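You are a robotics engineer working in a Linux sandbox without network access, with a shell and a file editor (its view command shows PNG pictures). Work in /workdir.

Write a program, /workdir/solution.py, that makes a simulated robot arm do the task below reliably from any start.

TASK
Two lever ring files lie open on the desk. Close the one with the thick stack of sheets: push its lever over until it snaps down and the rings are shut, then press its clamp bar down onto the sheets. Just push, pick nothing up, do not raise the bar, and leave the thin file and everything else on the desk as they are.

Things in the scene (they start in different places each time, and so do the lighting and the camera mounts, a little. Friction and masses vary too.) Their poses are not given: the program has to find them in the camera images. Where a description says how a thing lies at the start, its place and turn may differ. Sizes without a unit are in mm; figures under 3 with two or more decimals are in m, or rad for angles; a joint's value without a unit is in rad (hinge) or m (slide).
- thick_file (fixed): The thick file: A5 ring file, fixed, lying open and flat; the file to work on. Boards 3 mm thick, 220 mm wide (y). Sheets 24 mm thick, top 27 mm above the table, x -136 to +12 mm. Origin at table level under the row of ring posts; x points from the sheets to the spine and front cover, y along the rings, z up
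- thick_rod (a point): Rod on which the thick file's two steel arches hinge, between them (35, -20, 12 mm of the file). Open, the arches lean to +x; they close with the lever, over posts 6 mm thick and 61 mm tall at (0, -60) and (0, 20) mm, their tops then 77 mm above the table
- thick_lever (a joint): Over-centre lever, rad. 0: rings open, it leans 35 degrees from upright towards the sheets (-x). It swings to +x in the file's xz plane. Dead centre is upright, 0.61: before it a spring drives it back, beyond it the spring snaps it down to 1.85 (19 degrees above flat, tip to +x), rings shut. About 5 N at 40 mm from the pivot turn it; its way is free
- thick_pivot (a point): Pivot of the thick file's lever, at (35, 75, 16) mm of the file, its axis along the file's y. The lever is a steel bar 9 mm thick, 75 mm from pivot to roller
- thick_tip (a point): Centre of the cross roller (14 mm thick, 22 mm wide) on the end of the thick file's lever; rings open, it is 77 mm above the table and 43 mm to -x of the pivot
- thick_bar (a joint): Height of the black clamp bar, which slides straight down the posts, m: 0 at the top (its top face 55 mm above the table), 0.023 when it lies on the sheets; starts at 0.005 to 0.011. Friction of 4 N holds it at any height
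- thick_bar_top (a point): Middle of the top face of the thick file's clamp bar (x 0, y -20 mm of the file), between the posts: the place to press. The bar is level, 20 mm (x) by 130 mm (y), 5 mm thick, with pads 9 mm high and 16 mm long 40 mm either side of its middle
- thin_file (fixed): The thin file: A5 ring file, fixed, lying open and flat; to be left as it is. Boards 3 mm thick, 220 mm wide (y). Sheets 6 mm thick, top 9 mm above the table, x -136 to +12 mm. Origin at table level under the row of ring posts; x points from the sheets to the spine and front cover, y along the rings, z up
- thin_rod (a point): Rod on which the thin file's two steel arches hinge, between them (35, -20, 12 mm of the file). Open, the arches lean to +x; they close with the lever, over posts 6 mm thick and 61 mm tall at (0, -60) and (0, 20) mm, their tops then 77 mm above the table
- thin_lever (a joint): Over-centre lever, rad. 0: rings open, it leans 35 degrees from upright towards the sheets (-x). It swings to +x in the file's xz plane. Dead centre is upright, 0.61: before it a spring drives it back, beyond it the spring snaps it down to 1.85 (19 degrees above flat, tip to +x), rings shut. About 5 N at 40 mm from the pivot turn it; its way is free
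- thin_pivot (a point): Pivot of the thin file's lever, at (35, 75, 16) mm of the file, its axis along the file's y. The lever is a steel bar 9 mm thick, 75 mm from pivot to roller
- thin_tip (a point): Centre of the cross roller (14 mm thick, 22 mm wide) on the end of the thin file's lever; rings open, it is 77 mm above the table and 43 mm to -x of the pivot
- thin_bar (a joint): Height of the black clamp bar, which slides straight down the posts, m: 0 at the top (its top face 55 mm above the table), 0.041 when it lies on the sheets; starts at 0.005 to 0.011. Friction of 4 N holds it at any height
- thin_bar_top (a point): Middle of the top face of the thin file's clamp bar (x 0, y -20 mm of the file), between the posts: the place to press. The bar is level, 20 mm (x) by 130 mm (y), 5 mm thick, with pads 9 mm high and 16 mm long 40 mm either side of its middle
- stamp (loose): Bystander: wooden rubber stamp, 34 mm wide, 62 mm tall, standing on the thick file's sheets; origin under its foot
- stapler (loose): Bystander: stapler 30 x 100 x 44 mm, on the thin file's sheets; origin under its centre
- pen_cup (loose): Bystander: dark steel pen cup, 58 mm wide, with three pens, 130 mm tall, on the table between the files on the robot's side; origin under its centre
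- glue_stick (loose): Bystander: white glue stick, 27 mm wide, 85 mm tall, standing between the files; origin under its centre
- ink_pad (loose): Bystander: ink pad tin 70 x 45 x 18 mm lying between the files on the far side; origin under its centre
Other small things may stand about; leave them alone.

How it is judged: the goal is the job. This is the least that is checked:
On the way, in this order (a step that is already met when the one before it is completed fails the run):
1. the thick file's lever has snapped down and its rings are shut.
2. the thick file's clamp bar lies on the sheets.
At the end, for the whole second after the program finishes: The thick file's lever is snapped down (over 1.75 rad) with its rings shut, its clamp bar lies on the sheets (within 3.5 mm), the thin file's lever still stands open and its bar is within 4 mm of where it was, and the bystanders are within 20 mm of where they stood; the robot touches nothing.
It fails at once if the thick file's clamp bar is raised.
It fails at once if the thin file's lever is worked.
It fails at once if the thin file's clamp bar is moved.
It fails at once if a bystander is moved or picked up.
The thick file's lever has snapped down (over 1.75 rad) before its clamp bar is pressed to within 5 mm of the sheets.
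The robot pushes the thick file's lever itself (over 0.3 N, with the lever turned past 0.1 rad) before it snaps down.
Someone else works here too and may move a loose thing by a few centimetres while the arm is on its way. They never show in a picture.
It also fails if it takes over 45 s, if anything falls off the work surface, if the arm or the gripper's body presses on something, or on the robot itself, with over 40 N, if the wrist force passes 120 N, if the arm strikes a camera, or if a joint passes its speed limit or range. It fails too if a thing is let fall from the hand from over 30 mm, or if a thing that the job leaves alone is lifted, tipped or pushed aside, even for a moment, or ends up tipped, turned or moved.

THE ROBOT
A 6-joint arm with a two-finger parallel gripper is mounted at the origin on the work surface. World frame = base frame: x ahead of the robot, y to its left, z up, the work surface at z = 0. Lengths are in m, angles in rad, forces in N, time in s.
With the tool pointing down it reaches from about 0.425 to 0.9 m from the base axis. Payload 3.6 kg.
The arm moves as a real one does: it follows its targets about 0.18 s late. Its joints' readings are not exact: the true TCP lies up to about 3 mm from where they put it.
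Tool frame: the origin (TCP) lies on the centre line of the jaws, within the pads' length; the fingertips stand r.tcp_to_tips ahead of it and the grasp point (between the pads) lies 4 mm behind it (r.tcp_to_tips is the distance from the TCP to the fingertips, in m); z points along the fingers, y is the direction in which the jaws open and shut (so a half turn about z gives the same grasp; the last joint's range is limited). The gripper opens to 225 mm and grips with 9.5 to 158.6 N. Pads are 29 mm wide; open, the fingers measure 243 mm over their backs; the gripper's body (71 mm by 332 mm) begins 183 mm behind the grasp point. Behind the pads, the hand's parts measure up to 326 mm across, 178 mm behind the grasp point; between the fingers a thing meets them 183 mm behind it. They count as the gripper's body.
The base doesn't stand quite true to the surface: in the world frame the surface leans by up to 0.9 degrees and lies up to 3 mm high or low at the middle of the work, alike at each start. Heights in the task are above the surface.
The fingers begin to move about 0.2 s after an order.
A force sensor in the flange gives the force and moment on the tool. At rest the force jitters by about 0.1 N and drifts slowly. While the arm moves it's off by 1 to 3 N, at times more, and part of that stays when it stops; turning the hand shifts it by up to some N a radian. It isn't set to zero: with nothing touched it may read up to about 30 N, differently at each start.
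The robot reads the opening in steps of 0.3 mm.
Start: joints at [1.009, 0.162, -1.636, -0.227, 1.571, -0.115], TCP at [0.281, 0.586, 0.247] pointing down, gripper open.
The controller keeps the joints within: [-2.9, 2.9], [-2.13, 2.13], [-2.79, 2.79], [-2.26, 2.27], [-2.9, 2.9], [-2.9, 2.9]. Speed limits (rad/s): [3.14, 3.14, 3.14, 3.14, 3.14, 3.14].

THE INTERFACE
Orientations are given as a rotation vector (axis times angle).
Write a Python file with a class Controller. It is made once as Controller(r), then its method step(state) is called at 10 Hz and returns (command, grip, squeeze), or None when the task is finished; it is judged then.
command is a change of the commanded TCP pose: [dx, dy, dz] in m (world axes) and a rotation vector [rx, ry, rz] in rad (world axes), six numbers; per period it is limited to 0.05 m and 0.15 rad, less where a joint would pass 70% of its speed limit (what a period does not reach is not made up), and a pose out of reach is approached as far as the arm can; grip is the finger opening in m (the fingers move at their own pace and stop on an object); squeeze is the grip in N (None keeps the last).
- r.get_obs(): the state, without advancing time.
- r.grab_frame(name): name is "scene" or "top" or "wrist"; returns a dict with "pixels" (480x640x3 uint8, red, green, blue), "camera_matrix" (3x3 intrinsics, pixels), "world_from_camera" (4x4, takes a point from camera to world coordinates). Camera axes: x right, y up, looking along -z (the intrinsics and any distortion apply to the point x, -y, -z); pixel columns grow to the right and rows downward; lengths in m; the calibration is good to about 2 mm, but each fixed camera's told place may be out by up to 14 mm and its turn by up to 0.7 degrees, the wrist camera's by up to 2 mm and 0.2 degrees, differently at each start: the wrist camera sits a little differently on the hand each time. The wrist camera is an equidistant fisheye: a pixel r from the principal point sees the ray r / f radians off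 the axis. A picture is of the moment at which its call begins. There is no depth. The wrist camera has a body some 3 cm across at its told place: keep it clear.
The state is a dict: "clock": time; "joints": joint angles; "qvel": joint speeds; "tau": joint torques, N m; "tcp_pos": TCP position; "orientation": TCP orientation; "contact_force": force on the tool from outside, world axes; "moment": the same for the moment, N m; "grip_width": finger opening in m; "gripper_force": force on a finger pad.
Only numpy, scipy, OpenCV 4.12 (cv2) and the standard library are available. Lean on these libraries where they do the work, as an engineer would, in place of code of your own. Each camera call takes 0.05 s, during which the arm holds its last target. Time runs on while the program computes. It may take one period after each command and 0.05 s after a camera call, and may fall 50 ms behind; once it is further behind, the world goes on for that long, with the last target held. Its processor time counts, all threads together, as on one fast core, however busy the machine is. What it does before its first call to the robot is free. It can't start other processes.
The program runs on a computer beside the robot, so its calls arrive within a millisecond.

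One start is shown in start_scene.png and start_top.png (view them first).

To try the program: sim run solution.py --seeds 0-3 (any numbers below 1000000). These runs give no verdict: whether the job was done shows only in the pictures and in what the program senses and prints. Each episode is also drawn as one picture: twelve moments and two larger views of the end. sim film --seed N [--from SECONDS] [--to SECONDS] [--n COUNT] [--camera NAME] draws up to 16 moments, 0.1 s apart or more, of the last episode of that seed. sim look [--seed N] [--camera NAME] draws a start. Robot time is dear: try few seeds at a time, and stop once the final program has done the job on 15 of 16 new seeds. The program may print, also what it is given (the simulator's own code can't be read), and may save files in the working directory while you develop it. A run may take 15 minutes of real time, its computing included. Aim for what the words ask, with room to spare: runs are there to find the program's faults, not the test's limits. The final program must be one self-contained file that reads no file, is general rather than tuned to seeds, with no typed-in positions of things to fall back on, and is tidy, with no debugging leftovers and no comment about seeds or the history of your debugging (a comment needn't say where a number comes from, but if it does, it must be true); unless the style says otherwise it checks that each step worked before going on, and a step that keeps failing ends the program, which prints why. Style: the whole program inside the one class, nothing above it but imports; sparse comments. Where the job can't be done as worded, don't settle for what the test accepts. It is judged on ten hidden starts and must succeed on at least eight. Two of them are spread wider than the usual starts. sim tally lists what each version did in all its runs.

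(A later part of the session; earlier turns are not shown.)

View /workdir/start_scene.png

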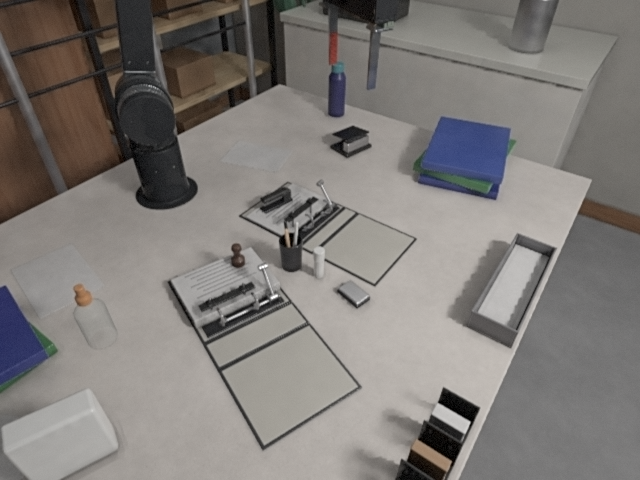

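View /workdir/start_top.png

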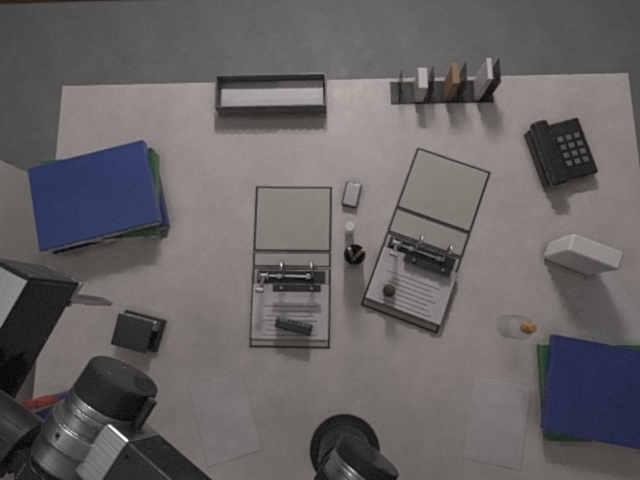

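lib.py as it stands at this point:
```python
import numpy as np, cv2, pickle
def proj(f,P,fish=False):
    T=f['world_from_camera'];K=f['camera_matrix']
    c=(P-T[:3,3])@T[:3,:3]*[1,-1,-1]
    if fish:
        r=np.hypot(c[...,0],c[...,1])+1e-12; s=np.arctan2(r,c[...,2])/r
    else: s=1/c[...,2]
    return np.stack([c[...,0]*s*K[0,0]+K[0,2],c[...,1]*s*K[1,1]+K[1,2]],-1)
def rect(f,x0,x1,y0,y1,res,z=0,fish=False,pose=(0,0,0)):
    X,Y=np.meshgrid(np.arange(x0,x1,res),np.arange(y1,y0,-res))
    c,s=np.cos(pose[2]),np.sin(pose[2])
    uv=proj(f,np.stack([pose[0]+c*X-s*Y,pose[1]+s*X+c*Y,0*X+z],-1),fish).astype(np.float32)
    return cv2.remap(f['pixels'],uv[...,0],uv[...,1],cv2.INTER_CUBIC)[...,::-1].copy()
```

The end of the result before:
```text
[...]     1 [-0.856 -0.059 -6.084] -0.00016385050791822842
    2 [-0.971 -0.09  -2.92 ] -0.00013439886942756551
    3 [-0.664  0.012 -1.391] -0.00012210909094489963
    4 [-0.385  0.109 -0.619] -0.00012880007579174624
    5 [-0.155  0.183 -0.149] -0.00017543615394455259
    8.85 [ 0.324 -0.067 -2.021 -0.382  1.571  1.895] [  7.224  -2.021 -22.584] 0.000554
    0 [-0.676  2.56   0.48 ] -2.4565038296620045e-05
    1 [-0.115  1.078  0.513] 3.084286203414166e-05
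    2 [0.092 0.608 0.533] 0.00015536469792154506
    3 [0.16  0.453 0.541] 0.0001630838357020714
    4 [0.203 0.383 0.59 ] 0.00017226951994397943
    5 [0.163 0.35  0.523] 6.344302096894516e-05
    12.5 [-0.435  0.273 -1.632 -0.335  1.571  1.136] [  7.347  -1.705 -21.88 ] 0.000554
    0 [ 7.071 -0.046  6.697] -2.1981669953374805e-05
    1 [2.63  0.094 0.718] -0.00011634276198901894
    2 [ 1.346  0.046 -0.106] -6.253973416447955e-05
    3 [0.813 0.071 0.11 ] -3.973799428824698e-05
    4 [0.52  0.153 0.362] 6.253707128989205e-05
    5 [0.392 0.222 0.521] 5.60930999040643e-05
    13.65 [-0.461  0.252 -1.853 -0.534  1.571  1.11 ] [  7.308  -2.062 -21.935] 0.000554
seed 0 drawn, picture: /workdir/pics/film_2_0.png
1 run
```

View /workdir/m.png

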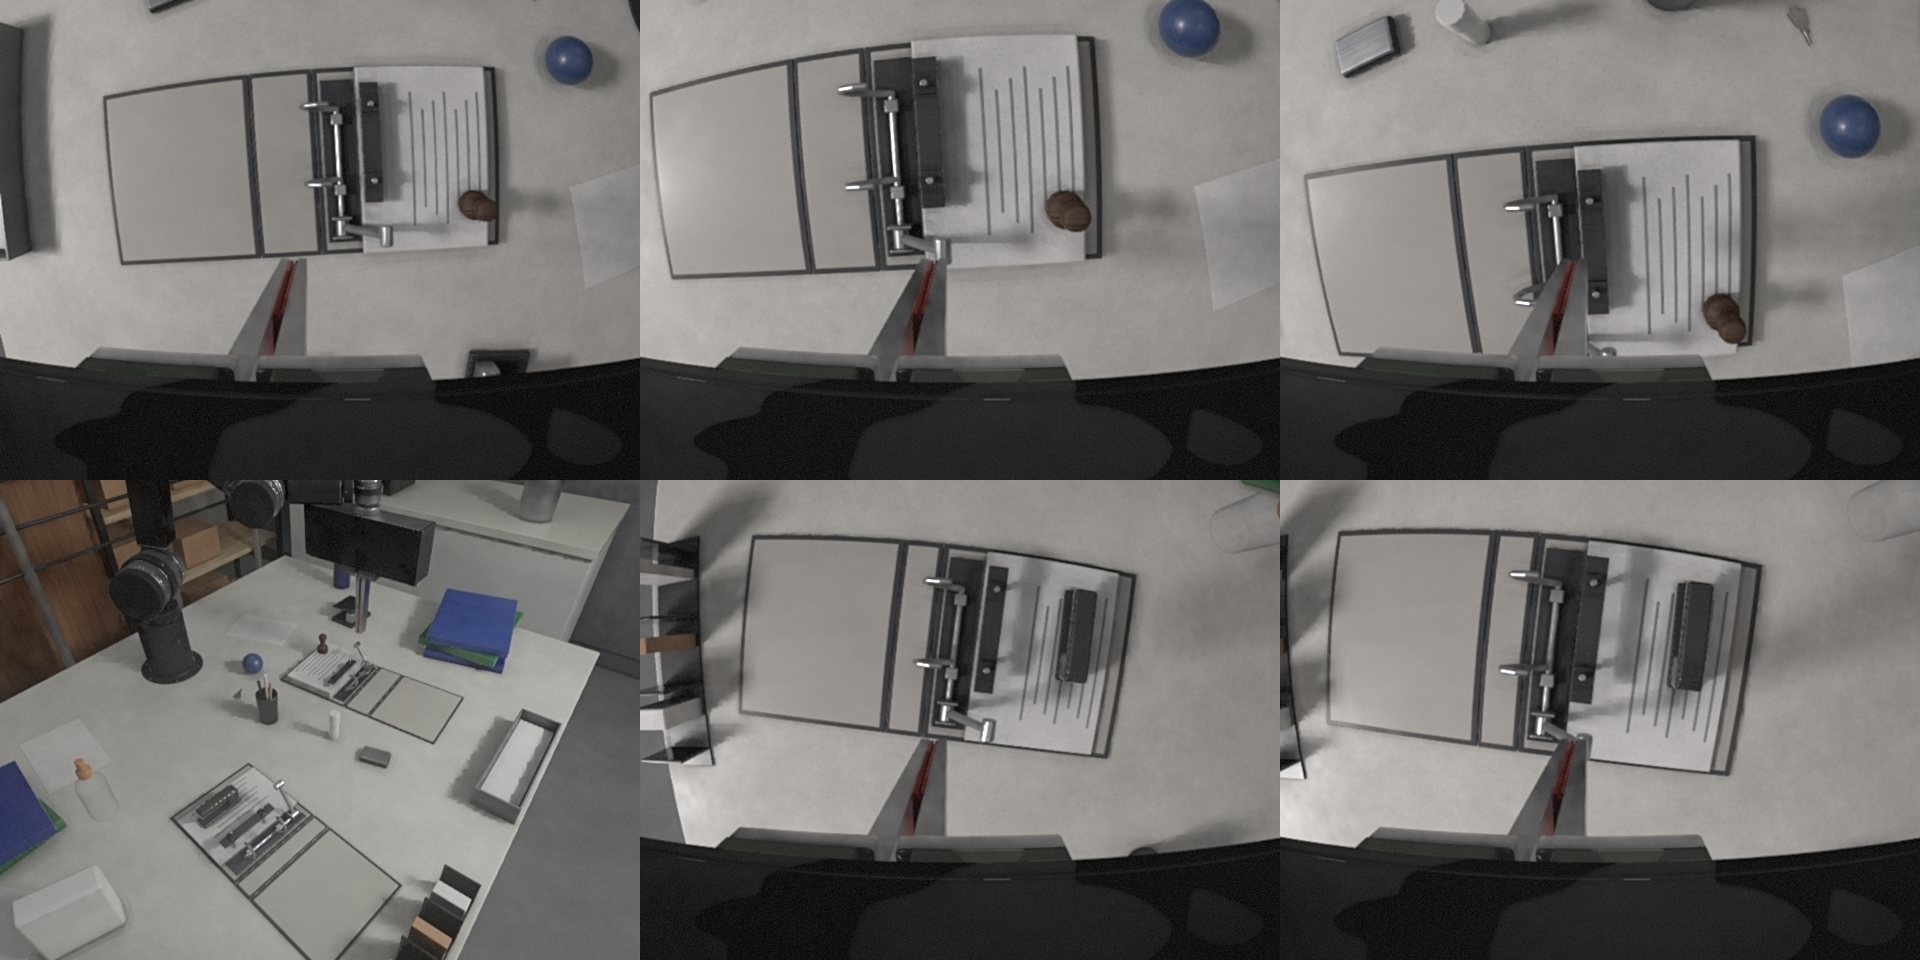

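```bash
cd /workdir; python3 -c "
from lib import *
L=pickle.load(open('d/v0.pkl','rb'))
o=[]
for i,pose,z in ((0,(.48,.25,.035),.003),(1,(.48,.25,.035),.003),(1,(.48,.25,.035),.027),(4,(.62,-.3,-.13),.003),(5,(.62,-.3,-.13),.003),(5,(.62,-.3,-.13),.009)):
    im=rect(L[i]['wrist'],-.19,.35,-.14,.14,.0006,z,True,pose)
    for x in np.arange(-.15,.35,.05): cv2.line(im,(int((x+.19)/.0006),0),(int((x+.19)/.0006),15 if abs(x)>1e-6 else 40),(0,0,255))
    for y in (-.11,0,.11): cv2.line(im,(0,int((.14-y)/.0006)),(25,int((.14-y)/.0006)),(0,0,255))
    o.append(im)
cv2.imwrite('m.png',np.hstack([np.vstack(o[:3]),np.vstack(o[3:])]))"
```

View /workdir/m.png

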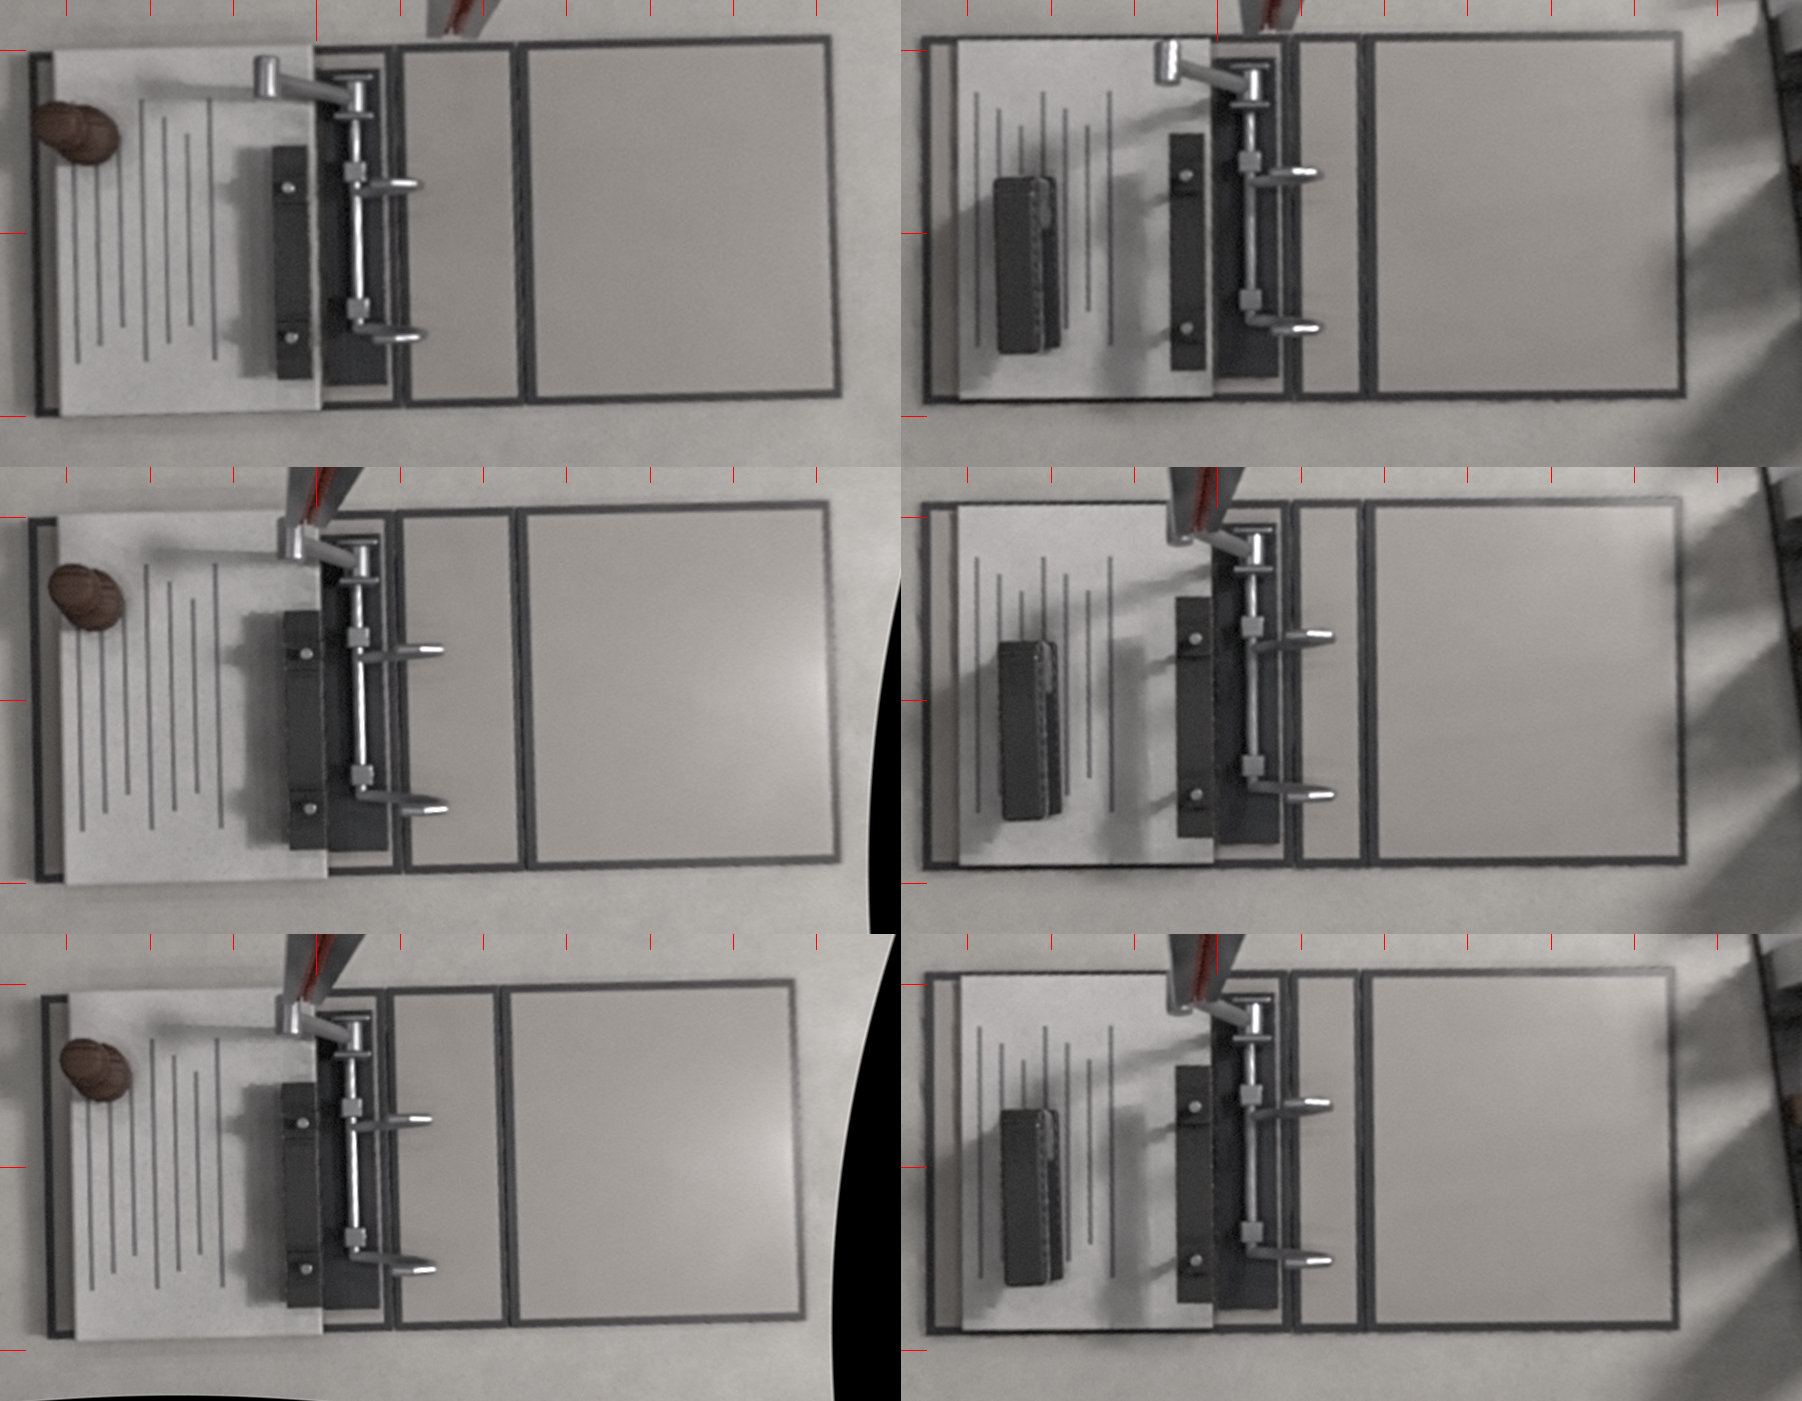

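```bash
cd /workdir; cat > solution.py <<'E'
import cv2
import numpy as np
from scipy.optimize import least_squares
from scipy.spatial.transform import Rotation


class Controller:
    """Closes the thick ring file with the tips of the shut fingers.

    A file's pose is a 4x4 world-from-file matrix. Lengths are in m.
    """

    class Failure(Exception):
        pass

    # The files, in their own frame: black boards, each with a pale lining inside a rim.
    BOARD_TOP, HALF_WIDTH, RIM = 0.003, 0.110, 0.005
    BACK_EDGE, HINGE, COVER = -0.160, 0.060, 0.190
    SPINES = (0.075, 0.045)
    SHEETS_X, SHEETS_HALF_WIDTH = (-0.136, 0.012), 0.105
    THICK_TOP, THIN_TOP = 0.027, 0.009
    PIVOT = np.array([0.035, 0.075, 0.016])
    LEVER, LEVER_LEAN, LEVER_SHUT, ROLLER = 0.075, 0.61, 1.85, 0.007
    BAR_Y, BAR_HIGHEST, BAR_DOWN = -0.020, 0.055, 0.032
    STAMP_RADIUS, STAMP_HEIGHT = 0.017, 0.062

    # The shut fingers, half sizes along the file's x and y.
    FINGERS = np.array([0.009, 0.0145])

    DT = 0.1
    SURVEY = np.array([0.060, 0.085, 0.210])
    HOVER_Z, PUSH_Z = 0.115, 0.067
    PRESS_FORCE, BLOCKED_FORCE = 14.0, 20.0
    TRIES = 3

    def __init__(self, r):
        cv2.setNumThreads(1)
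        self.r = r
        self.state = None
        self.target = None
        self.heading = None
        self.side = 1
        self.plan = self.run()

    def step(self, state):
        self.state = state
        command = next(self.plan, None)
        return None if command is None else (command, 0.0, 30.0)

    # ---- the job

    def run(self):
        self.target, self.heading = self.tips(), self.measured_heading()
        try:
            pose, spine = yield from self.find_thick_file()
            yield from self.close_lever(pose, spine)
            yield from self.press_bar(pose)
            print("Done: the rings are shut and the bar lies on the sheets.")
        except self.Failure as failure:
            print(f"Stopped: {failure}.")
        yield from self.rise(self.SURVEY[2])
        yield from self.settle()

    def find_thick_file(self):
        for _ in range(self.TRIES):
            files = self.detect_files(self.grab("top"), (0.65, 0.0), (0.55, 0.75),
                                      np.radians(np.arange(-180, 180, 3)))
            if files:
                break
        else:
            raise self.Failure("no ring file is seen on the desk")

        # The wider spine is visited first, but the measured stack height decides.
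        for pose, spine in sorted(files, key=lambda file: -file[1]):
            yield from self.travel(pose)
            for _ in range(self.TRIES):
                frame = self.grab("wrist")
                near = self.detect_files(frame, pose[:2, 3], (0.42, 0.42),
                                         self.yaw(pose) + np.radians(np.arange(-6, 7, 1.5)))
                near = [f for f in near if np.linalg.norm(f[0][:2, 3] - pose[:2, 3]) < 0.06]
                fitted = self.fit_pose(frame, *near[0]) if near else None
                if fitted is not None:
                    pose, spine = fitted, near[0][1]
                    break
                yield from self.settle()
            else:
                continue
            height = self.stack_height(frame, pose)
            print(f"File at {pose[:3, 3].round(3)}, sheets {height * 1000:.0f} mm high.")
            if height > (self.THICK_TOP + self.THIN_TOP) / 2:
                return pose, spine
        raise self.Failure("no file with a thick stack of sheets was confirmed")

    def close_lever(self, pose, spine):
        yield from self.move(self.to_world(pose, self.SURVEY), self.heading_for(pose))
        yield from self.settle()
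        before = frame = self.grab("wrist")
        for attempt in range(self.TRIES):
            refined = self.fit_pose(frame, pose, spine)
            if refined is not None:
                pose[:] = refined
            stamp = self.find_stamp(frame, pose)
            x, y = self.entry_point(stamp)
            yield from self.move(self.to_world(pose, (x, y, self.HOVER_Z)))
            yield from self.settle()
            stamp = self.find_stamp(self.grab("wrist"), pose, stamp)
            x, y = self.entry_point(stamp)
            yield from self.move(self.to_world(pose, (x, y, self.HOVER_Z)))
            yield from self.settle()

            z = self.PUSH_Z - 0.003 * attempt
            end = self.PIVOT[0] + 0.006 * (attempt + 1)
            if (yield from self.feel(self.to_world(pose, (x, y, z)), 0.035, 8.0)):
                print("Met something on the way down behind the lever.")
            elif (yield from self.feel(self.to_world(pose, (end, y, z)), 0.035, self.BLOCKED_FORCE)):
                print("The push on the lever was blocked.")

            yield from self.rise(self.HOVER_Z)
            yield from self.move(self.to_world(pose, self.SURVEY))
            yield from self.settle()
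            frame = self.grab("wrist")
            if self.lever_is_down(before, frame, pose):
                print("The lever has snapped down.")
                return
        raise self.Failure("the lever did not snap down")

    def press_bar(self, pose):
        def over_bar(z):
            return self.to_world(pose, (0.0, self.BAR_Y, z))

        yield from self.move(over_bar(self.HOVER_Z))
        for attempt in range(self.TRIES):
            yield from self.move(over_bar(self.BAR_HIGHEST + 0.008), speed=0.08)
            yield from self.settle()
            pressed = yield from self.feel(over_bar(self.BAR_DOWN - 0.012), 0.008,
                                           self.PRESS_FORCE + 4.0 * attempt)
            gap = self.to_file(pose, self.tips())[2] - self.BAR_DOWN
            print(f"Press {'stopped' if pressed else 'met nothing'} {gap * 1000:+.1f} mm from the goal.")
            if pressed and abs(gap) < 0.005:
                return
        raise self.Failure("the bar did not come to rest on the sheets")

    def entry_point(self, stamp):
        """Where the fingers go down behind the roller, giving way to the stamp if it is near."""
        back = self.roller(0.0)[0] - self.ROLLER - self.FINGERS[0]
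        for gap in (0.009, 0.007, 0.005):
            for shift in (0.0, 0.005, -0.005, 0.010, -0.010, 0.015):
                point = np.array([back - gap, self.PIVOT[1] + shift])
                if stamp is None:
                    return point
                apart = np.maximum(np.abs(stamp - point) - self.FINGERS, 0.0)
                if np.linalg.norm(apart) - self.STAMP_RADIUS > gap - 0.002:
                    return point
        raise self.Failure("the stamp leaves no room behind the lever")

    def roller(self, angle):
        lean = angle - self.LEVER_LEAN
        return self.PIVOT + self.LEVER * np.array([np.sin(lean), 0.0, np.cos(lean)])

    # ---- motion: the tool always points down, and positions are those of the fingertips

    def tips(self):
        return self.state["tcp_pos"] - (0.0, 0.0, self.r.tcp_to_tips)

    def measured_heading(self):
        return self.yaw(Rotation.from_rotvec(self.state["orientation"]).as_matrix())

    def heading_for(self, pose):
        """Jaws along the file's x, with the camera over the file when the tips are at the lever."""
        return self.heading + self.wrap(self.yaw(pose) - np.pi / 2 - self.heading)

    def command(self, target, heading):
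        change = np.r_[target - self.target, 0.0, 0.0, heading - self.heading]
        self.target, self.heading = np.array(target), heading
        return change

    def ramp(self, seconds):
        u = np.linspace(0.0, 1.0, int(1.5 * seconds / self.DT) + 3)[1:]
        return u * u * (3 - 2 * u)

    def move(self, goal, heading=None, speed=0.25):
        start, start_heading = self.target, self.heading
        turn = 0.0 if heading is None else heading - start_heading
        for u in self.ramp(max(np.linalg.norm(goal - start) / speed, abs(turn))):
            yield self.command(start + u * (goal - start), start_heading + u * turn)

    def rise(self, z):
        yield from self.move(np.r_[self.target[:2], max(z, self.target[2])], speed=0.15)

    def travel(self, pose):
        """Swing round the base to the place from which the wrist camera sees the whole file."""
        def polar(point):
            return np.array([np.hypot(*point[:2]), np.arctan2(point[1], point[0]), point[2]])

        start, start_heading = polar(self.target), self.heading
        change = polar(self.to_world(pose, self.SURVEY)) - start
        wrist = self.state["joints"][5] + change[1]
        turn = wrist - self.wrap(wrist - (self.heading_for(pose) - start_heading))
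        for u in self.ramp(max(abs(change[1]) / 0.8, abs(change[0]) / 0.3, abs(turn) / 1.3)):
            radius, angle, z = start + u * change
            yield self.command(np.array([radius * np.cos(angle), radius * np.sin(angle), z]),
                               start_heading + u * turn)
        yield from self.settle()

    def settle(self):
        for _ in range(12):
            yield np.zeros(6)
            if np.linalg.norm(self.tips() - self.target) < 0.0015 and np.abs(self.state["qvel"]).max() < 0.01:
                return

    def feel(self, goal, speed, limit):
        """Move slowly to the goal. Stops and returns True if the force changes by the limit."""
        zero, start = self.state["contact_force"], self.target
        steps = int(np.linalg.norm(goal - start) / (speed * self.DT)) + 1
        for i in range(1, steps + 5):
            yield self.command(start + min(i / steps, 1.0) * (goal - start), self.heading)
            if np.linalg.norm(self.state["contact_force"] - zero) > limit:
                yield self.command(self.tips(), self.heading)
                return True
        return False

    # ---- vision

    def grab(self, name):
        frame = dict(self.r.grab_frame(name), fisheye=name == "wrist")
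        grey = cv2.cvtColor(frame["pixels"], cv2.COLOR_RGB2GRAY)
        frame["grey"] = cv2.GaussianBlur(grey.astype(np.float32), (0, 0), 0.6)
        return frame

    @staticmethod
    def project(frame, points):
        camera, k = frame["world_from_camera"], frame["camera_matrix"]
        p = (points - camera[:3, 3]) @ camera[:3, :3] * (1, -1, -1)
        radius = np.hypot(p[..., 0], p[..., 1]) + 1e-12
        scale = np.arctan2(radius, p[..., 2]) / radius if frame["fisheye"] else 1 / p[..., 2]
        return p[..., :2] * scale[..., None] * (k[0, 0], k[1, 1]) + k[:2, 2]

    def sample(self, frame, points, layer="grey"):
        """Image values at a 2D array of world points."""
        pixels = self.project(frame, points).astype(np.float32)
        return cv2.remap(frame[layer], pixels, None, cv2.INTER_LINEAR, borderMode=cv2.BORDER_REPLICATE)

    @staticmethod
    def grid(xs, ys, z):
        x, y = np.meshgrid(xs, ys)
        return np.dstack([x, y, np.full_like(x, z)])

    def detect_files(self, frame, centre, reach, yaws, cell=0.004):
        """Up to two (pose, spine width), best first, from matching the boards' dark outlines."""
        xs, ys = (np.arange(c - d, c + d, cell / 2) for c, d in zip(centre, reach))
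        plan = np.log(self.sample(frame, self.grid(xs, ys, self.BOARD_TOP)) + 10)
        lines = cv2.morphologyEx(plan, cv2.MORPH_BLACKHAT, np.ones((11, 11), np.uint8))
        lines = cv2.GaussianBlur(np.clip(lines / 0.35, 0, 1), (0, 0), 1.5)[::2, ::2]

        found = []
        for spine in self.SPINES:
            template = self.outline_template(spine, cell)
            middle = template.shape[0] // 2
            for yaw in yaws:
                turn = cv2.getRotationMatrix2D((middle, middle), -np.degrees(yaw), 1)
                score = cv2.filter2D(lines, -1, cv2.warpAffine(template, turn, template.shape),
                                     borderType=cv2.BORDER_CONSTANT)
                for _ in range(2):
                    _, best, _, (i, j) = cv2.minMaxLoc(score)
                    found.append((best, np.array([xs[2 * i], ys[2 * j]]), yaw, spine))
                    cv2.circle(score, (i, j), int(0.2 / cell), 0, -1)

        files, taken = [], []
        for score, place, yaw, spine in sorted(found, key=lambda f: -f[0]):
            if score > 0.25 and all(np.linalg.norm(place - other) > 0.2 for other in taken):
                pose = self.transform((*place, 0, 0, 0, yaw)) @ self.transform((-self.HINGE, 0, 0, 0, 0, 0))
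                files.append((pose, spine))
                taken.append(place)
                self.scores = getattr(self, "scores", []) + [round(score, 2)]
        return files[:2]

    def outline_template(self, spine, cell):
        """Centred on the first hinge: positive on the rims, negative on the bare linings."""
        n = int(0.3 / cell)
        x, y, _ = self.grid(np.arange(-n, n + 1) * cell + self.HINGE, np.arange(-n, n + 1) * cell, 0).T
        x, y = x.T, np.abs(y.T)
        fold, side = self.HINGE + spine, self.HALF_WIDTH - self.RIM / 2
        back, front = self.BACK_EDGE + self.RIM / 2, fold + self.COVER - self.RIM / 2
        across = np.min([np.abs(x - at) for at in (back, self.HINGE, fold, front)], axis=0)
        rims = np.maximum(np.clip(1 - across / cell, 0, 1) * (y < side),
                          np.clip(1 - np.abs(y - side) / cell, 0, 1) * (x > back) * (x < front))
        bare = (x > self.HINGE) & (x < front) & (across > 0.012) & (y < side - 0.012)
        return (rims / rims.sum() - bare / bare.sum()).astype(np.float32)

    def lining_edges(self, spine):
        """Points on the linings' edges, and the directions from the rim into the lining."""
        fold, side = self.HINGE + spine, self.HALF_WIDTH - self.RIM
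        edges = [(self.BACK_EDGE + self.RIM, y, 1, 0) for y in np.arange(-0.095, 0.1, 0.01)]
        for low, high in ((self.HINGE, fold), (fold, fold + self.COVER)):
            for y in np.arange(-0.095, 0.1, 0.01):
                edges += [(low + self.RIM, y, 1, 0), (high - self.RIM, y, -1, 0)]
            for x in np.arange(low + 0.012, high - 0.012, 0.006):
                edges += [(x, -side, 0, 1), (x, side, 0, -1)]
        edges = np.array(edges)
        zeros = np.zeros(len(edges))
        return np.c_[edges[:, :2], zeros + self.BOARD_TOP], np.c_[edges[:, 2:], zeros]

    def fit_pose(self, frame, pose, spine):
        """The file's pose fitted to the linings' edges, or None if they do not fit."""
        points, normals = self.lining_edges(spine)
        eye = frame["world_from_camera"][:3, 3]
        for reach in (0.010, 0.005, 0.003):
            offsets = np.arange(-reach, reach, 0.00025)
            probes = self.to_world(pose, points[:, None] + offsets[:, None] * normals[:, None])
            slope = np.gradient(self.sample(frame, probes), axis=1)
            weights = np.clip(slope - 0.7 * slope.max(axis=1, keepdims=True), 0, None) + 1e-9
            peak = slope.argmax(axis=1)
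            weights *= np.abs(offsets - offsets[peak, None]) < 0.002
            seen = (probes * weights[..., None]).sum(axis=1) / weights.sum(axis=1)[:, None]

            def errors(change):
                trial = pose @ self.transform(change)
                origin, through = self.to_file(trial, eye), self.to_file(trial, seen)
                rays = through - origin
                hits = origin + rays * (self.BOARD_TOP - origin[2]) / rays[:, 2:]
                return np.r_[((hits - points) * normals).sum(axis=1), 0.02 * trial[:2, 2]]

            fit = least_squares(errors, np.zeros(6), loss="soft_l1", f_scale=0.0005)
            pose = pose @ self.transform(fit.x)
        self.fitinfo = (np.mean(np.abs(fit.fun) < 0.001), fit.fun[:-2], points, normals)
        return pose if np.mean(np.abs(fit.fun) < 0.001) > 0.7 and abs(pose[2, 3]) < 0.02 else None

    def stack_height(self, frame, pose):
        """The height at which the sheets' known outline best matches the edges in the picture."""
        (x0, x1), y1 = self.SHEETS_X, self.SHEETS_HALF_WIDTH
        along = np.linspace(0.05, 0.95, 30)[:, None]

        def outline(inset, z):
            a, b, c = x0 + inset, x1 - inset, y1 - inset
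            corners = np.array([(a, -c, z), (b, -c, z), (b, c, z), (a, c, z)])
            return corners[:, None] + along * (np.roll(corners, 1, axis=0) - corners)[:, None]

        def contrast(z):
            inside, outside = (self.sample(frame, self.to_world(pose, outline(inset, z)))
                               for inset in (0.001, -0.001))
            return np.median(np.log(inside + 10) - np.log(outside + 10), axis=1).sum()

        self.hs = [round(float(contrast(z)), 2) for z in np.arange(0.005, 0.036, 0.002)]
        return max(np.arange(0.005, 0.036, 0.001), key=contrast)

    def find_stamp(self, frame, pose, last=None, cell=0.001):
        """Middle of the brown stamp on the sheets, as the file's (x, y), or else the last one."""
        xs, ys = np.arange(-0.160, -0.015, cell), np.arange(-0.125, 0.125, cell)
        points = self.grid(xs, ys, self.THICK_TOP + self.STAMP_HEIGHT / 2)
        plan = cv2.blur(self.sample(frame, self.to_world(pose, points), "pixels"), (3, 3))
        brown = cv2.inRange(cv2.cvtColor(plan, cv2.COLOR_RGB2HSV), (3, 70, 15), (22, 255, 255))
        brown = cv2.morphologyEx(brown, cv2.MORPH_OPEN, np.ones((11, 11), np.uint8))
        count, _, stats, centres = cv2.connectedComponentsWithStats(brown)
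        if count < 2:
            return last
        best = 1 + stats[1:, cv2.CC_STAT_AREA].argmax()
        if stats[best, cv2.CC_STAT_AREA] * cell ** 2 < 2 * self.STAMP_RADIUS ** 2:
            return last
        return np.array([xs[0], ys[0]]) + centres[best] * cell

    def lever_is_down(self, before, after, pose):
        """Whether the roller has left its open place and appeared where the shut lever puts it."""
        def change(centre):
            span = np.linspace(-1, 1, 21)
            patch = self.to_world(pose, centre + self.grid(0.009 * span, 0.013 * span, 0.0))
            ratio = np.log(self.sample(after, patch) + 10) - np.log(self.sample(before, patch) + 10)
            return ratio.std()

        self.ch = [round(float(change(self.roller(a))), 3) for a in (0, self.LEVER_SHUT)] + [round(float(change(np.array([0.2, 0.075, 0.04]))), 3)]
        return min(change(self.roller(0.0)), change(self.roller(self.LEVER_SHUT))) > 0.08

    # ---- geometry

    @staticmethod
    def transform(vector):
        pose = np.eye(4)
        pose[:3, 3], pose[:3, :3] = vector[:3], Rotation.from_rotvec(vector[3:]).as_matrix()
        return pose

    @staticmethod
    def to_world(pose, points):
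        return np.asarray(points) @ pose[:3, :3].T + pose[:3, 3]

    @staticmethod
    def to_file(pose, points):
        return (points - pose[:3, 3]) @ pose[:3, :3]

    @staticmethod
    def yaw(pose):
        return np.arctan2(pose[1, 0], pose[0, 0])

    @staticmethod
    def wrap(angle):
        return (angle + np.pi) % (2 * np.pi) - np.pi
E
cat > off.py <<'E'
from lib import *
from solution import Controller
import time
np.set_printoptions(precision=4,suppress=True,linewidth=200)
class R:
    tcp_to_tips=.008
    def grab_frame(s,n): return s.D[n]
r=R(); c=Controller(r)
r.D=pickle.load(open('d/p0.pkl','rb'))
t=time.time();files=c.detect_files(c.grab('top'),(.65,0),(.55,.75),np.radians(np.arange(-180,180,3)));print(time.time()-t,c.scores)
for p,s in files: print(p[:3,3],np.degrees(c.yaw(p)),s)
files.sort(key=lambda f:-f[1])
for i,D in enumerate(pickle.load(open('d/v0.pkl','rb'))):
    r.D=D; f=c.grab('wrist'); pose=files[int(i>3)][0]; c.scores=[]
    t=time.time()
    near=c.detect_files(f,pose[:2,3],(.42,.42),c.yaw(pose)+np.radians(np.arange(-6,7,1.5)))
    p=c.fit_pose(f,*near[0]); print(i,c.scores,near[0][1],c.fitinfo[0],time.time()-t)
    if p is None: continue
    print('  ',p[:3,3],np.degrees(c.yaw(p)),np.degrees(p[:2,2]),c.stack_height(f,p),c.hs,c.find_stamp(f,p))
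    _,e,P,N=c.fitinfo
    print('  ',[(round(x*1000),round(1000*float(np.median((e*N[:,0])[(N[:,0]!=0)&(P[:,0]==x)])),2)) for x in np.unique(P[N[:,0]!=0,0])],[np.median(e[N[:,1]==k])*1000 for k in(1,-1)])
E
python3 off.py
```

```text
0.9094090461730957 [0.6, 0.57, 0.44, 0.41]
[ 0.6127 -0.2886  0.    ] -9.0 0.045
[0.4801 0.2549 0.    ] 3.0000000000000004 0.075
0 [0.58, 0.26] 0.075 0.9204545454545454 0.06411886215209961
   [ 0.4692  0.2528 -0.0013] 3.354850949121949 [0.6067 0.6551] 0.026000000000000002 [0.35, 0.42, 0.49, 0.56, 0.62, 0.67, 0.72, 0.78, 0.88, 1.0, 1.07, 1.08, 1.02, 0.86, 0.64, 0.42] None
   [(-155, -0.15), (65, 0.11), (130, -1.04), (140, 0.41), (320, 0.26)] [np.float64(0.26505631849139955), np.float64(0.2824490121164508)]
1 [0.56, 0.26] 0.075 0.9090909090909091 0.06085991859436035
   [ 0.4694  0.2538 -0.0008] 3.3431772933213915 [0.5483 0.7365] 0.027 [-0.17, -0.15, -0.12, -0.07, 0.01, 0.13, 0.28, 0.43, 0.61, 0.78, 0.9, 0.97, 0.92, 0.81, 0.64, 0.43] None
   [(-155, -0.3), (65, 0.16), (130, -1.12), (140, 0.5), (320, 0.24)] [np.float64(0.29402034463867077), np.float64(0.3232329843681353)]
2 [0.48] 0.075 0.6931818181818182 0.059861183166503906
3 [0.56] 0.075 0.8977272727272727 0.059713125228881836
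   [ 0.4681  0.2544 -0.0011] 3.3419632633627807 [0.5484 0.991 ] 0.027 [0.43, 0.5, 0.57, 0.62, 0.65, 0.73, 0.8, 0.91, 1.04, 1.16, 1.25, 1.29, 1.27, 1.21, 1.1, 0.99] [-0.1188  0.0501]
   [(-155, -0.09), (65, 0.18), (130, -1.02), (140, 0.45), (320, 0.21)] [np.float64(0.11494849034740517), np.float64(0.21393775492822842)]
4 [0.66] 0.045 0.8855421686746988 0.06049227714538574
   [ 0.606  -0.2884  0.0029] -7.082995218000435 [0.7046 0.6461] 0.011 [1.3, 1.64, 1.94, 2.09, 1.97, 1.62, 1.19, 0.64, 0.27, -0.03, -0.25, -0.38, -0.38, -0.28, -0.12, 0.05] None
   [(-155, -0.14), (65, 0.17), (100, -1.12), (110, 0.34), (290, 0.25)] [np.float64(0.1923732935977321), np.float64(0.20709070992298156)]
5 [0.63] 0.045 0.8734939759036144 0.059809207916259766
   [ 0.6059 -0.2877  0.0032] -7.114622766106767 [0.6557 0.6831] 0.011 [0.89, 1.34, 1.69, 1.81, 1.58, 1.21, 0.8, 0.44, 0.11, -0.3, -0.66, -0.87, -0.85, -0.73, -0.59, -0.43] None
   [(-155, -0.19), (65, 0.2), (100, -1.24), (110, 0.34), (290, 0.23)] [np.float64(0.2672494704256956), np.float64(0.2696944182469241)]
```

```bash
cd /workdir; for s in 8 9 10 11 12 13 14 15 16 17 18 19 20 21 22 23; do sim look --seed $s --camera top; done >/dev/null; ls pics; cat > off2.py <<'E'
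from lib import *
from solution import Controller
import glob
class R:
    tcp_to_tips=.008
    def grab_frame(s,n): return s.D[n]
r=R(); c=Controller(r)
r.D=pickle.load(open('d/p0.pkl','rb'))
o=[]
fs=sorted(glob.glob('pics/look_*.png'),key=lambda s:int(s[10:-4])); fs[2]='start_top.png'
for fn in fs:
    im=cv2.imread(fn); r.D['top']['pixels']=im[...,::-1].copy(); c.scores=[]
    f=c.grab('top')
    files=c.detect_files(f,(.65,0),(.55,.75),np.radians(np.arange(-180,180,3)))
    print(fn,c.scores,[(p[:2,3].round(2).tolist(),round(np.degrees(c.yaw(p))),s) for p,s in files])
    for p,s in files:
        o.append(cv2.convertScaleAbs(rect(f,-.18,.35,-.14,.14,.0017,.003,False,(*p[:2,3],c.yaw(p))),alpha=1.4)) if s>.06 else None
while len(o)%5:o.append(o[0]*0)
cv2.imwrite('m.png',np.vstack([np.hstack(o[i:i+5]) for i in range(0,len(o),5)]))
L=pickle.load(open('d/v0.pkl','rb'))
im=cv2.blur(L[0]['wrist']['pixels'],(3,3));print(cv2.cvtColor(im,cv2.COLOR_RGB2HSV)[205,455:500:3]); print(im[205,455:500:3])
im=cv2.blur(L[0]['wrist']['pixels'],(3,3));print(cv2.cvtColor(im,cv2.COLOR_RGB2HSV)[290,278:292:2])
E
python3 off2.py
```

View /workdir/m.png

```text
film_2_0.png
look_1.png
look_10.png
look_11.png
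look_12.png
look_13.png
look_14.png
look_15.png
look_16.png
look_17.png
look_18.png
look_19.png
look_2.png
look_20.png
look_21.png
look_22.png
look_23.png
look_24.png
look_25.png
look_3.png
look_4.png
look_5.png
look_6.png
look_7.png
look_8.png
look_9.png
pics/look_1.png [0.6, 0.57, 0.44, 0.41] [([0.61, -0.29], -9, 0.045), ([0.48, 0.25], 3, 0.075)]
pics/look_2.png [0.49, 0.48, 0.3, 0.28, 0.25] [([0.53, -0.31], 24, 0.075), ([0.52, 0.22], 9, 0.045)]
start_top.png [0.65, 0.5, 0.37, 0.3, 0.3] [([0.52, -0.24], -21, 0.075), ([0.45, 0.11], -3, 0.045)]
pics/look_4.png [0.49, 0.47, 0.34, 0.29] [([0.54, 0.28], -6, 0.075), ([0.57, -0.25], -12, 0.045)]
pics/look_5.png [0.54, 0.51, 0.35, 0.32, 0.3] [([0.58, 0.28], -21, 0.045), ([0.54, -0.19], 6, 0.075)]
pics/look_6.png [0.55, 0.41, 0.3, 0.28] [([0.41, -0.26], -18, 0.045), ([0.6, 0.17], 6, 0.045)]
pics/look_7.png [0.52, 0.51, 0.36, 0.33, 0.27] [([0.5, 0.18], 0, 0.045), ([0.49, -0.21], -18, 0.075)]
pics/look_8.png [0.49, 0.48, 0.34, 0.3] [([0.46, -0.29], 0, 0.045), ([0.51, 0.1], -6, 0.075)]
pics/look_9.png [0.57, 0.56, 0.29, 0.29, 0.28] [([0.49, 0.21], 30, 0.045), ([0.56, -0.18], 18, 0.075)]
pics/look_10.png [0.57, 0.53, 0.32, 0.31] [([0.56, -0.16], -9, 0.045), ([0.51, 0.21], -3, 0.075)]
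pics/look_11.png [0.56, 0.49, 0.32] [([0.55, -0.27], 27, 0.075), ([0.56, 0.22], 30, 0.045)]
pics/look_12.png [0.53, 0.45, 0.35, 0.29] [([0.52, -0.24], 0, 0.045), ([0.61, 0.29], 6, 0.075)]
pics/look_13.png [0.59, 0.4, 0.33, 0.32, 0.27, 0.26] [([0.55, -0.23], -33, 0.045), ([0.45, 0.16], 6, 0.075)]
pics/look_14.png [0.62, 0.58, 0.39, 0.38] [([0.53, 0.29], -6, 0.045), ([0.58, -0.17], 12, 0.075)]
pics/look_15.png [0.51, 0.47, 0.34, 0.31] [([0.55, -0.23], 18, 0.075), ([0.48, 0.23], 6, 0.045)]
pics/look_16.png [0.56, 0.56, 0.33, 0.32, 0.27] [([0.51, -0.2], 18, 0.075), ([0.52, 0.28], 21, 0.045)]
pics/look_17.png [0.58, 0.41, 0.34, 0.29, 0.28] [([0.54, -0.23], -24, 0.045), ([0.49, 0.19], 9, 0.075)]
pics/look_18.png [0.57, 0.47, 0.36, 0.27, 0.26] [([0.51, -0.4], 12, 0.075), ([0.42, 0.22], 24, 0.045)]
pics/look_19.png [0.58, 0.5, 0.33, 0.31] [([0.46, 0.16], -21, 0.075), ([0.46, -0.23], 3, 0.045)]
pics/look_20.png [0.65, 0.45, 0.36, 0.31, 0.28] [([0.53, -0.27], -39, 0.075), ([0.53, 0.24], 15, 0.045)]
pics/look_21.png [0.6, 0.43, 0.33, 0.28, 0.27] [([0.4, -0.17], -33, 0.075), ([0.51, 0.26], 3, 0.045)]
pics/look_22.png [0.58, 0.42, 0.35, 0.33] [([0.55, 0.3], -6, 0.045), ([0.6, -0.32], -6, 0.075)]
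pics/look_23.png [0.54, 0.52, 0.33, 0.3] [([0.56, -0.3], -9, 0.045), ([0.52, 0.32], -12, 0.075)]
pics/look_24.png [0.65, 0.56, 0.37, 0.33, 0.3] [([0.58, 0.21], 33, 0.045), ([0.56, -0.21], -9, 0.075)]
pics/look_25.png [0.56, 0.51, 0.35, 0.32, 0.27, 0.25] [([0.61, -0.15], -6, 0.045), ([0.48, 0.22], -15, 0.075)]
[[  8   8 135]
 [  7  26  87]
 [  9  68  64]
 [  8  63  77]
 [  7  57  80]
 [  8  61  75]
 [  9  77  66]
 [  9  80  67]
 [  8  83  68]
 [  9  76  70]
 [  9  75  68]
 [  8  80  64]
 [ 10  77  60]
 [  9  70  51]
 [  9  43  42]]
[[135 132 131]
 [ 87  80  78]
 [ 64  52  47]
 [ 77  63  58]
 [ 80  66  62]
 [ 75  62  57]
 [ 66  52  46]
 [ 67  52  46]
 [ 68  52  46]
 [ 70  55  49]
 [ 68  54  48]
 [ 64  49  44]
 [ 60  48  42]
 [ 51  41  37]
 [ 42  37  35]]
[[  5  52  89]
 [  3 103  74]
 [  3 141  67]
 [  2 156  59]
 [  3 124  66]
 [  3  81  82]
 [  4  44  93]]
```

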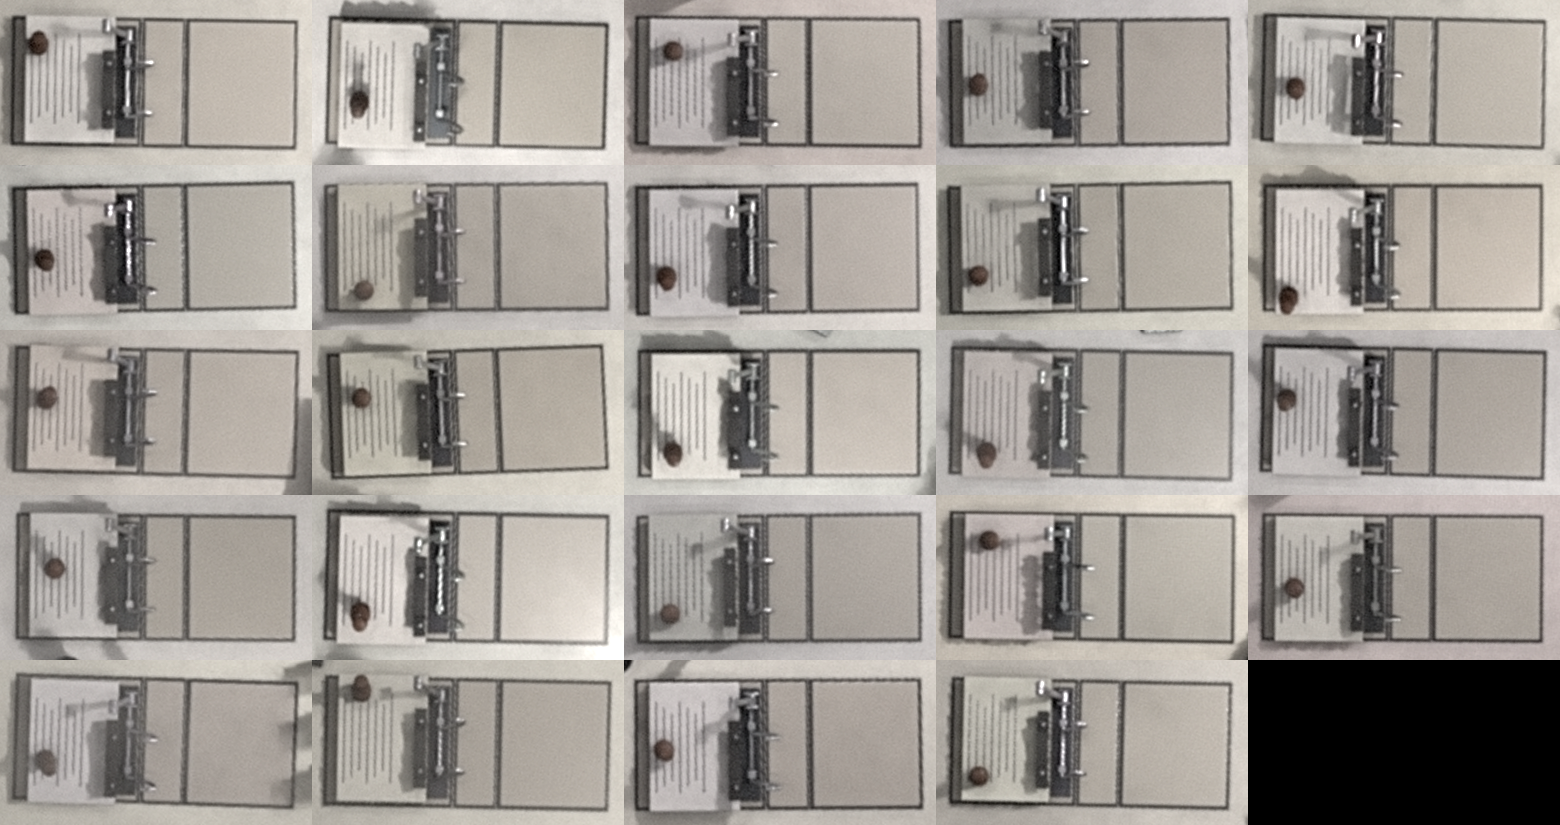

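```bash
cd /workdir; python3 - <<'E'
s=open('solution.py').read()
s=s.replace('''        plan = cv2.blur(self.sample(frame, self.to_world(pose, points), "pixels"), (3, 3))
        brown = cv2.inRange(cv2.cvtColor(plan, cv2.COLOR_RGB2HSV), (3, 70, 15), (22, 255, 255))
''','''        plan = cv2.blur(self.sample(frame, self.to_world(pose, points), "pixels"), (5, 5)) + 1.0
        plan /= np.median(plan, axis=(0, 1))
        brown = ((plan[..., 0] > 1.13 * plan[..., 2]) & (plan[..., 1] < 0.8)).astype(np.uint8)
''')
s=s.replace("((self.HINGE, fold), (fold, fold + self.COVER))","((self.HINGE, fold - 0.001), (fold, fold + self.COVER))")
open('solution.py','w').write(s)
E
python3 off.py | grep -v '^   \[('
cat > tail.py <<'E'

import pickle, time as _t
_Base = Controller
class Controller(_Base):
    def __init__(s, r):
        super().__init__(r); s.log=[]; s.frames=[]; s.pose=None
        np.set_printoptions(precision=4,suppress=True,linewidth=200)
    def step(s, st):
        o=super().step(st)
        s.log.append((st['clock'],s.tips(),s.target.copy(),st['contact_force'],st['joints'],getattr(s,'tag','')))
        if o is None:
            print('T',st['clock'],'qmax',np.abs([l[4] for l in s.log]).max(0), 'cmd err', s.tips()-s.target, s.wrap(s.heading-s.measured_heading()))
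            s.grab('wrist'); s.grab('scene')
            k=s.frames[0][1]['camera_matrix'][0,0]
            pickle.dump(dict(log=s.log,frames=s.frames,pose=s.pose),open('d/run_%.3f.pkl'%k,'wb')); print('saved %.3f'%k)
        return o
    def grab(s,n):
        f=super().grab(n); s.frames.append((n,{k:v for k,v in f.items() if k!='grey'},s.state['clock'])); return f
    def detect_files(s,*a):
        s.scores=[]; o=super().detect_files(*a); print('det',s.scores,[(p[:2,3],round(np.degrees(s.yaw(p))),w) for p,w in o]); return o
    def fit_pose(s,*a):
        o=super().fit_pose(*a); s.pose=o
        print('fit',round(s.fitinfo[0],2),None if o is None else (o[:3,3],np.degrees(o[:2,2]))); return o
    def find_stamp(s,f,p,last=None):
        o=super().find_stamp(f,p); print('stamp',o,round(s.state['clock'],1)); return last if o is None else o
    def lever_is_down(s,*a):
        o=super().lever_is_down(*a); print('change',s.ch); return o
    def feel(s,*a):
        z=s.state['contact_force']; n=len(s.log); s.tag='feel%d'%n
        o=yield from super().feel(*a)
        print('feel',o,'peak',max(np.linalg.norm(l[3]-z) for l in s.log[n:]).round(1),round(s.state['clock'],1)); s.tag=''
        return o
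E
cat solution.py tail.py > dev.py; sim run dev.py --seeds 0
```

```text
0.9001414775848389 [0.6, 0.57, 0.44, 0.41]
[ 0.6127 -0.2886  0.    ] -9.0 0.045
[0.4801 0.2549 0.    ] 3.0000000000000004 0.075
0 [0.58, 0.26] 0.075 0.9829545454545454 0.06097984313964844
   [ 0.4694  0.2529 -0.001 ] 3.346780802099064 [0.6972 0.6717] 0.027 [0.33, 0.41, 0.49, 0.56, 0.62, 0.68, 0.74, 0.81, 0.91, 1.01, 1.09, 1.13, 1.06, 0.91, 0.68, 0.47] [-0.1144  0.0523]
1 [0.56, 0.26] 0.075 0.9943181818181818 0.056769371032714844
   [ 0.4695  0.2538 -0.0005] 3.342001999739061 [0.616  0.7161] 0.026000000000000002 [-0.16, -0.13, -0.09, -0.02, 0.06, 0.18, 0.34, 0.48, 0.64, 0.79, 0.9, 0.93, 0.85, 0.77, 0.59, 0.4] [-0.1151  0.0521]
2 [0.48] 0.075 0.7954545454545454 0.0579373836517334
   [ 0.468   0.2543 -0.0004] 3.433118153433114 [0.6211 0.4434] 0.028 [0.45, 0.52, 0.64, 0.7, 0.82, 0.9, 0.91, 0.9, 0.92, 1.02, 1.09, 1.16, 1.17, 1.17, 1.08, 0.96] [-0.1152  0.0511]
3 [0.56] 0.075 0.9488636363636364 0.05588197708129883
   [ 0.4683  0.2545 -0.0008] 3.3172840636195544 [0.6586 0.9363] 0.026000000000000002 [0.49, 0.55, 0.62, 0.65, 0.71, 0.77, 0.84, 0.93, 1.06, 1.15, 1.23, 1.23, 1.18, 1.14, 1.04, 0.92] [-0.1154  0.0501]
4 [0.66] 0.045 0.9879518072289156 0.056943655014038086
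   [ 0.6061 -0.2884  0.0031] -7.077366593868192 [0.7763 0.6431] 0.011 [1.33, 1.67, 1.97, 2.12, 1.96, 1.61, 1.12, 0.59, 0.23, -0.09, -0.28, -0.4, -0.36, -0.25, -0.09, 0.07] None
5 [0.63] 0.045 0.9939759036144579 0.05639958381652832
   [ 0.606  -0.2878  0.0034] -7.108376374408607 [0.7237 0.6839] 0.011 [0.96, 1.4, 1.73, 1.81, 1.54, 1.18, 0.74, 0.37, 0.02, -0.39, -0.73, -0.9, -0.85, -0.75, -0.59, -0.42] None
seed 0: ran (26.82 s, 1.07 s of it while the program computed)
  peaks (forces smoothed over 0.04 s; joint_speed as a share of its limit): {'wrist_N': 82.58, 'joint_speed': 0.31}
  printed:
    det [0.6, 0.57, 0.44, 0.41] [(array([ 0.6127, -0.2886]), -9, 0.045), (array([0.4801, 0.2549]), 3, 0.075)]
    det [0.57, 0.26] [(array([0.4682, 0.2517]), 3, 0.075), (array([0.7602, 0.2677]), 3, 0.075)]
    fit 0.98 (array([ 0.4695,  0.2528, -0.001 ]), array([0.7329, 0.5505]))
    File at [ 0.47   0.253 -0.001], sheets 28 mm high.
    fit 0.69 None
    stamp [-0.1145  0.0529] 5.5
    stamp [-0.1158  0.0532] 6.8
    feel False peak 1.4 9.0
    feel True peak 78.7 9.6
    The push on the lever was blocked.
    change [0.061, 0.006, 0.005]
    fit 0.71 (array([ 0.471 ,  0.2528, -0.0161]), array([-2.1171,  0.2629]))
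    stamp [-0.1204  0.0558] 11.6
    stamp [-0.1181  0.0576] 13.1
    feel False peak 1.7 15.4
    feel True peak 81.7 16.0
    The push on the lever was blocked.
    change [0.075, 0.006, 0.006]
    fit 0.67 None
    stamp [-0.1202  0.0559] 18.1
    stamp [-0.1181  0.0577] 19.5
    feel False peak 1.2 21.9
    feel True peak 83.4 22.5
    The push on the lever was blocked.
    change [0.077, 0.006, 0.006]
    Stopped: the lever did not snap down.
    T 25.4167 qmax [1.0087 0.2097 2.282  0.9011 1.5729 2.023 ] cmd err [ 0.0001  0.0002 -0.0004] 7.40516906905242e-05
    saved 438.273
seed 0 drawn, picture: /workdir/pics/film_3_0.png
1 run
```

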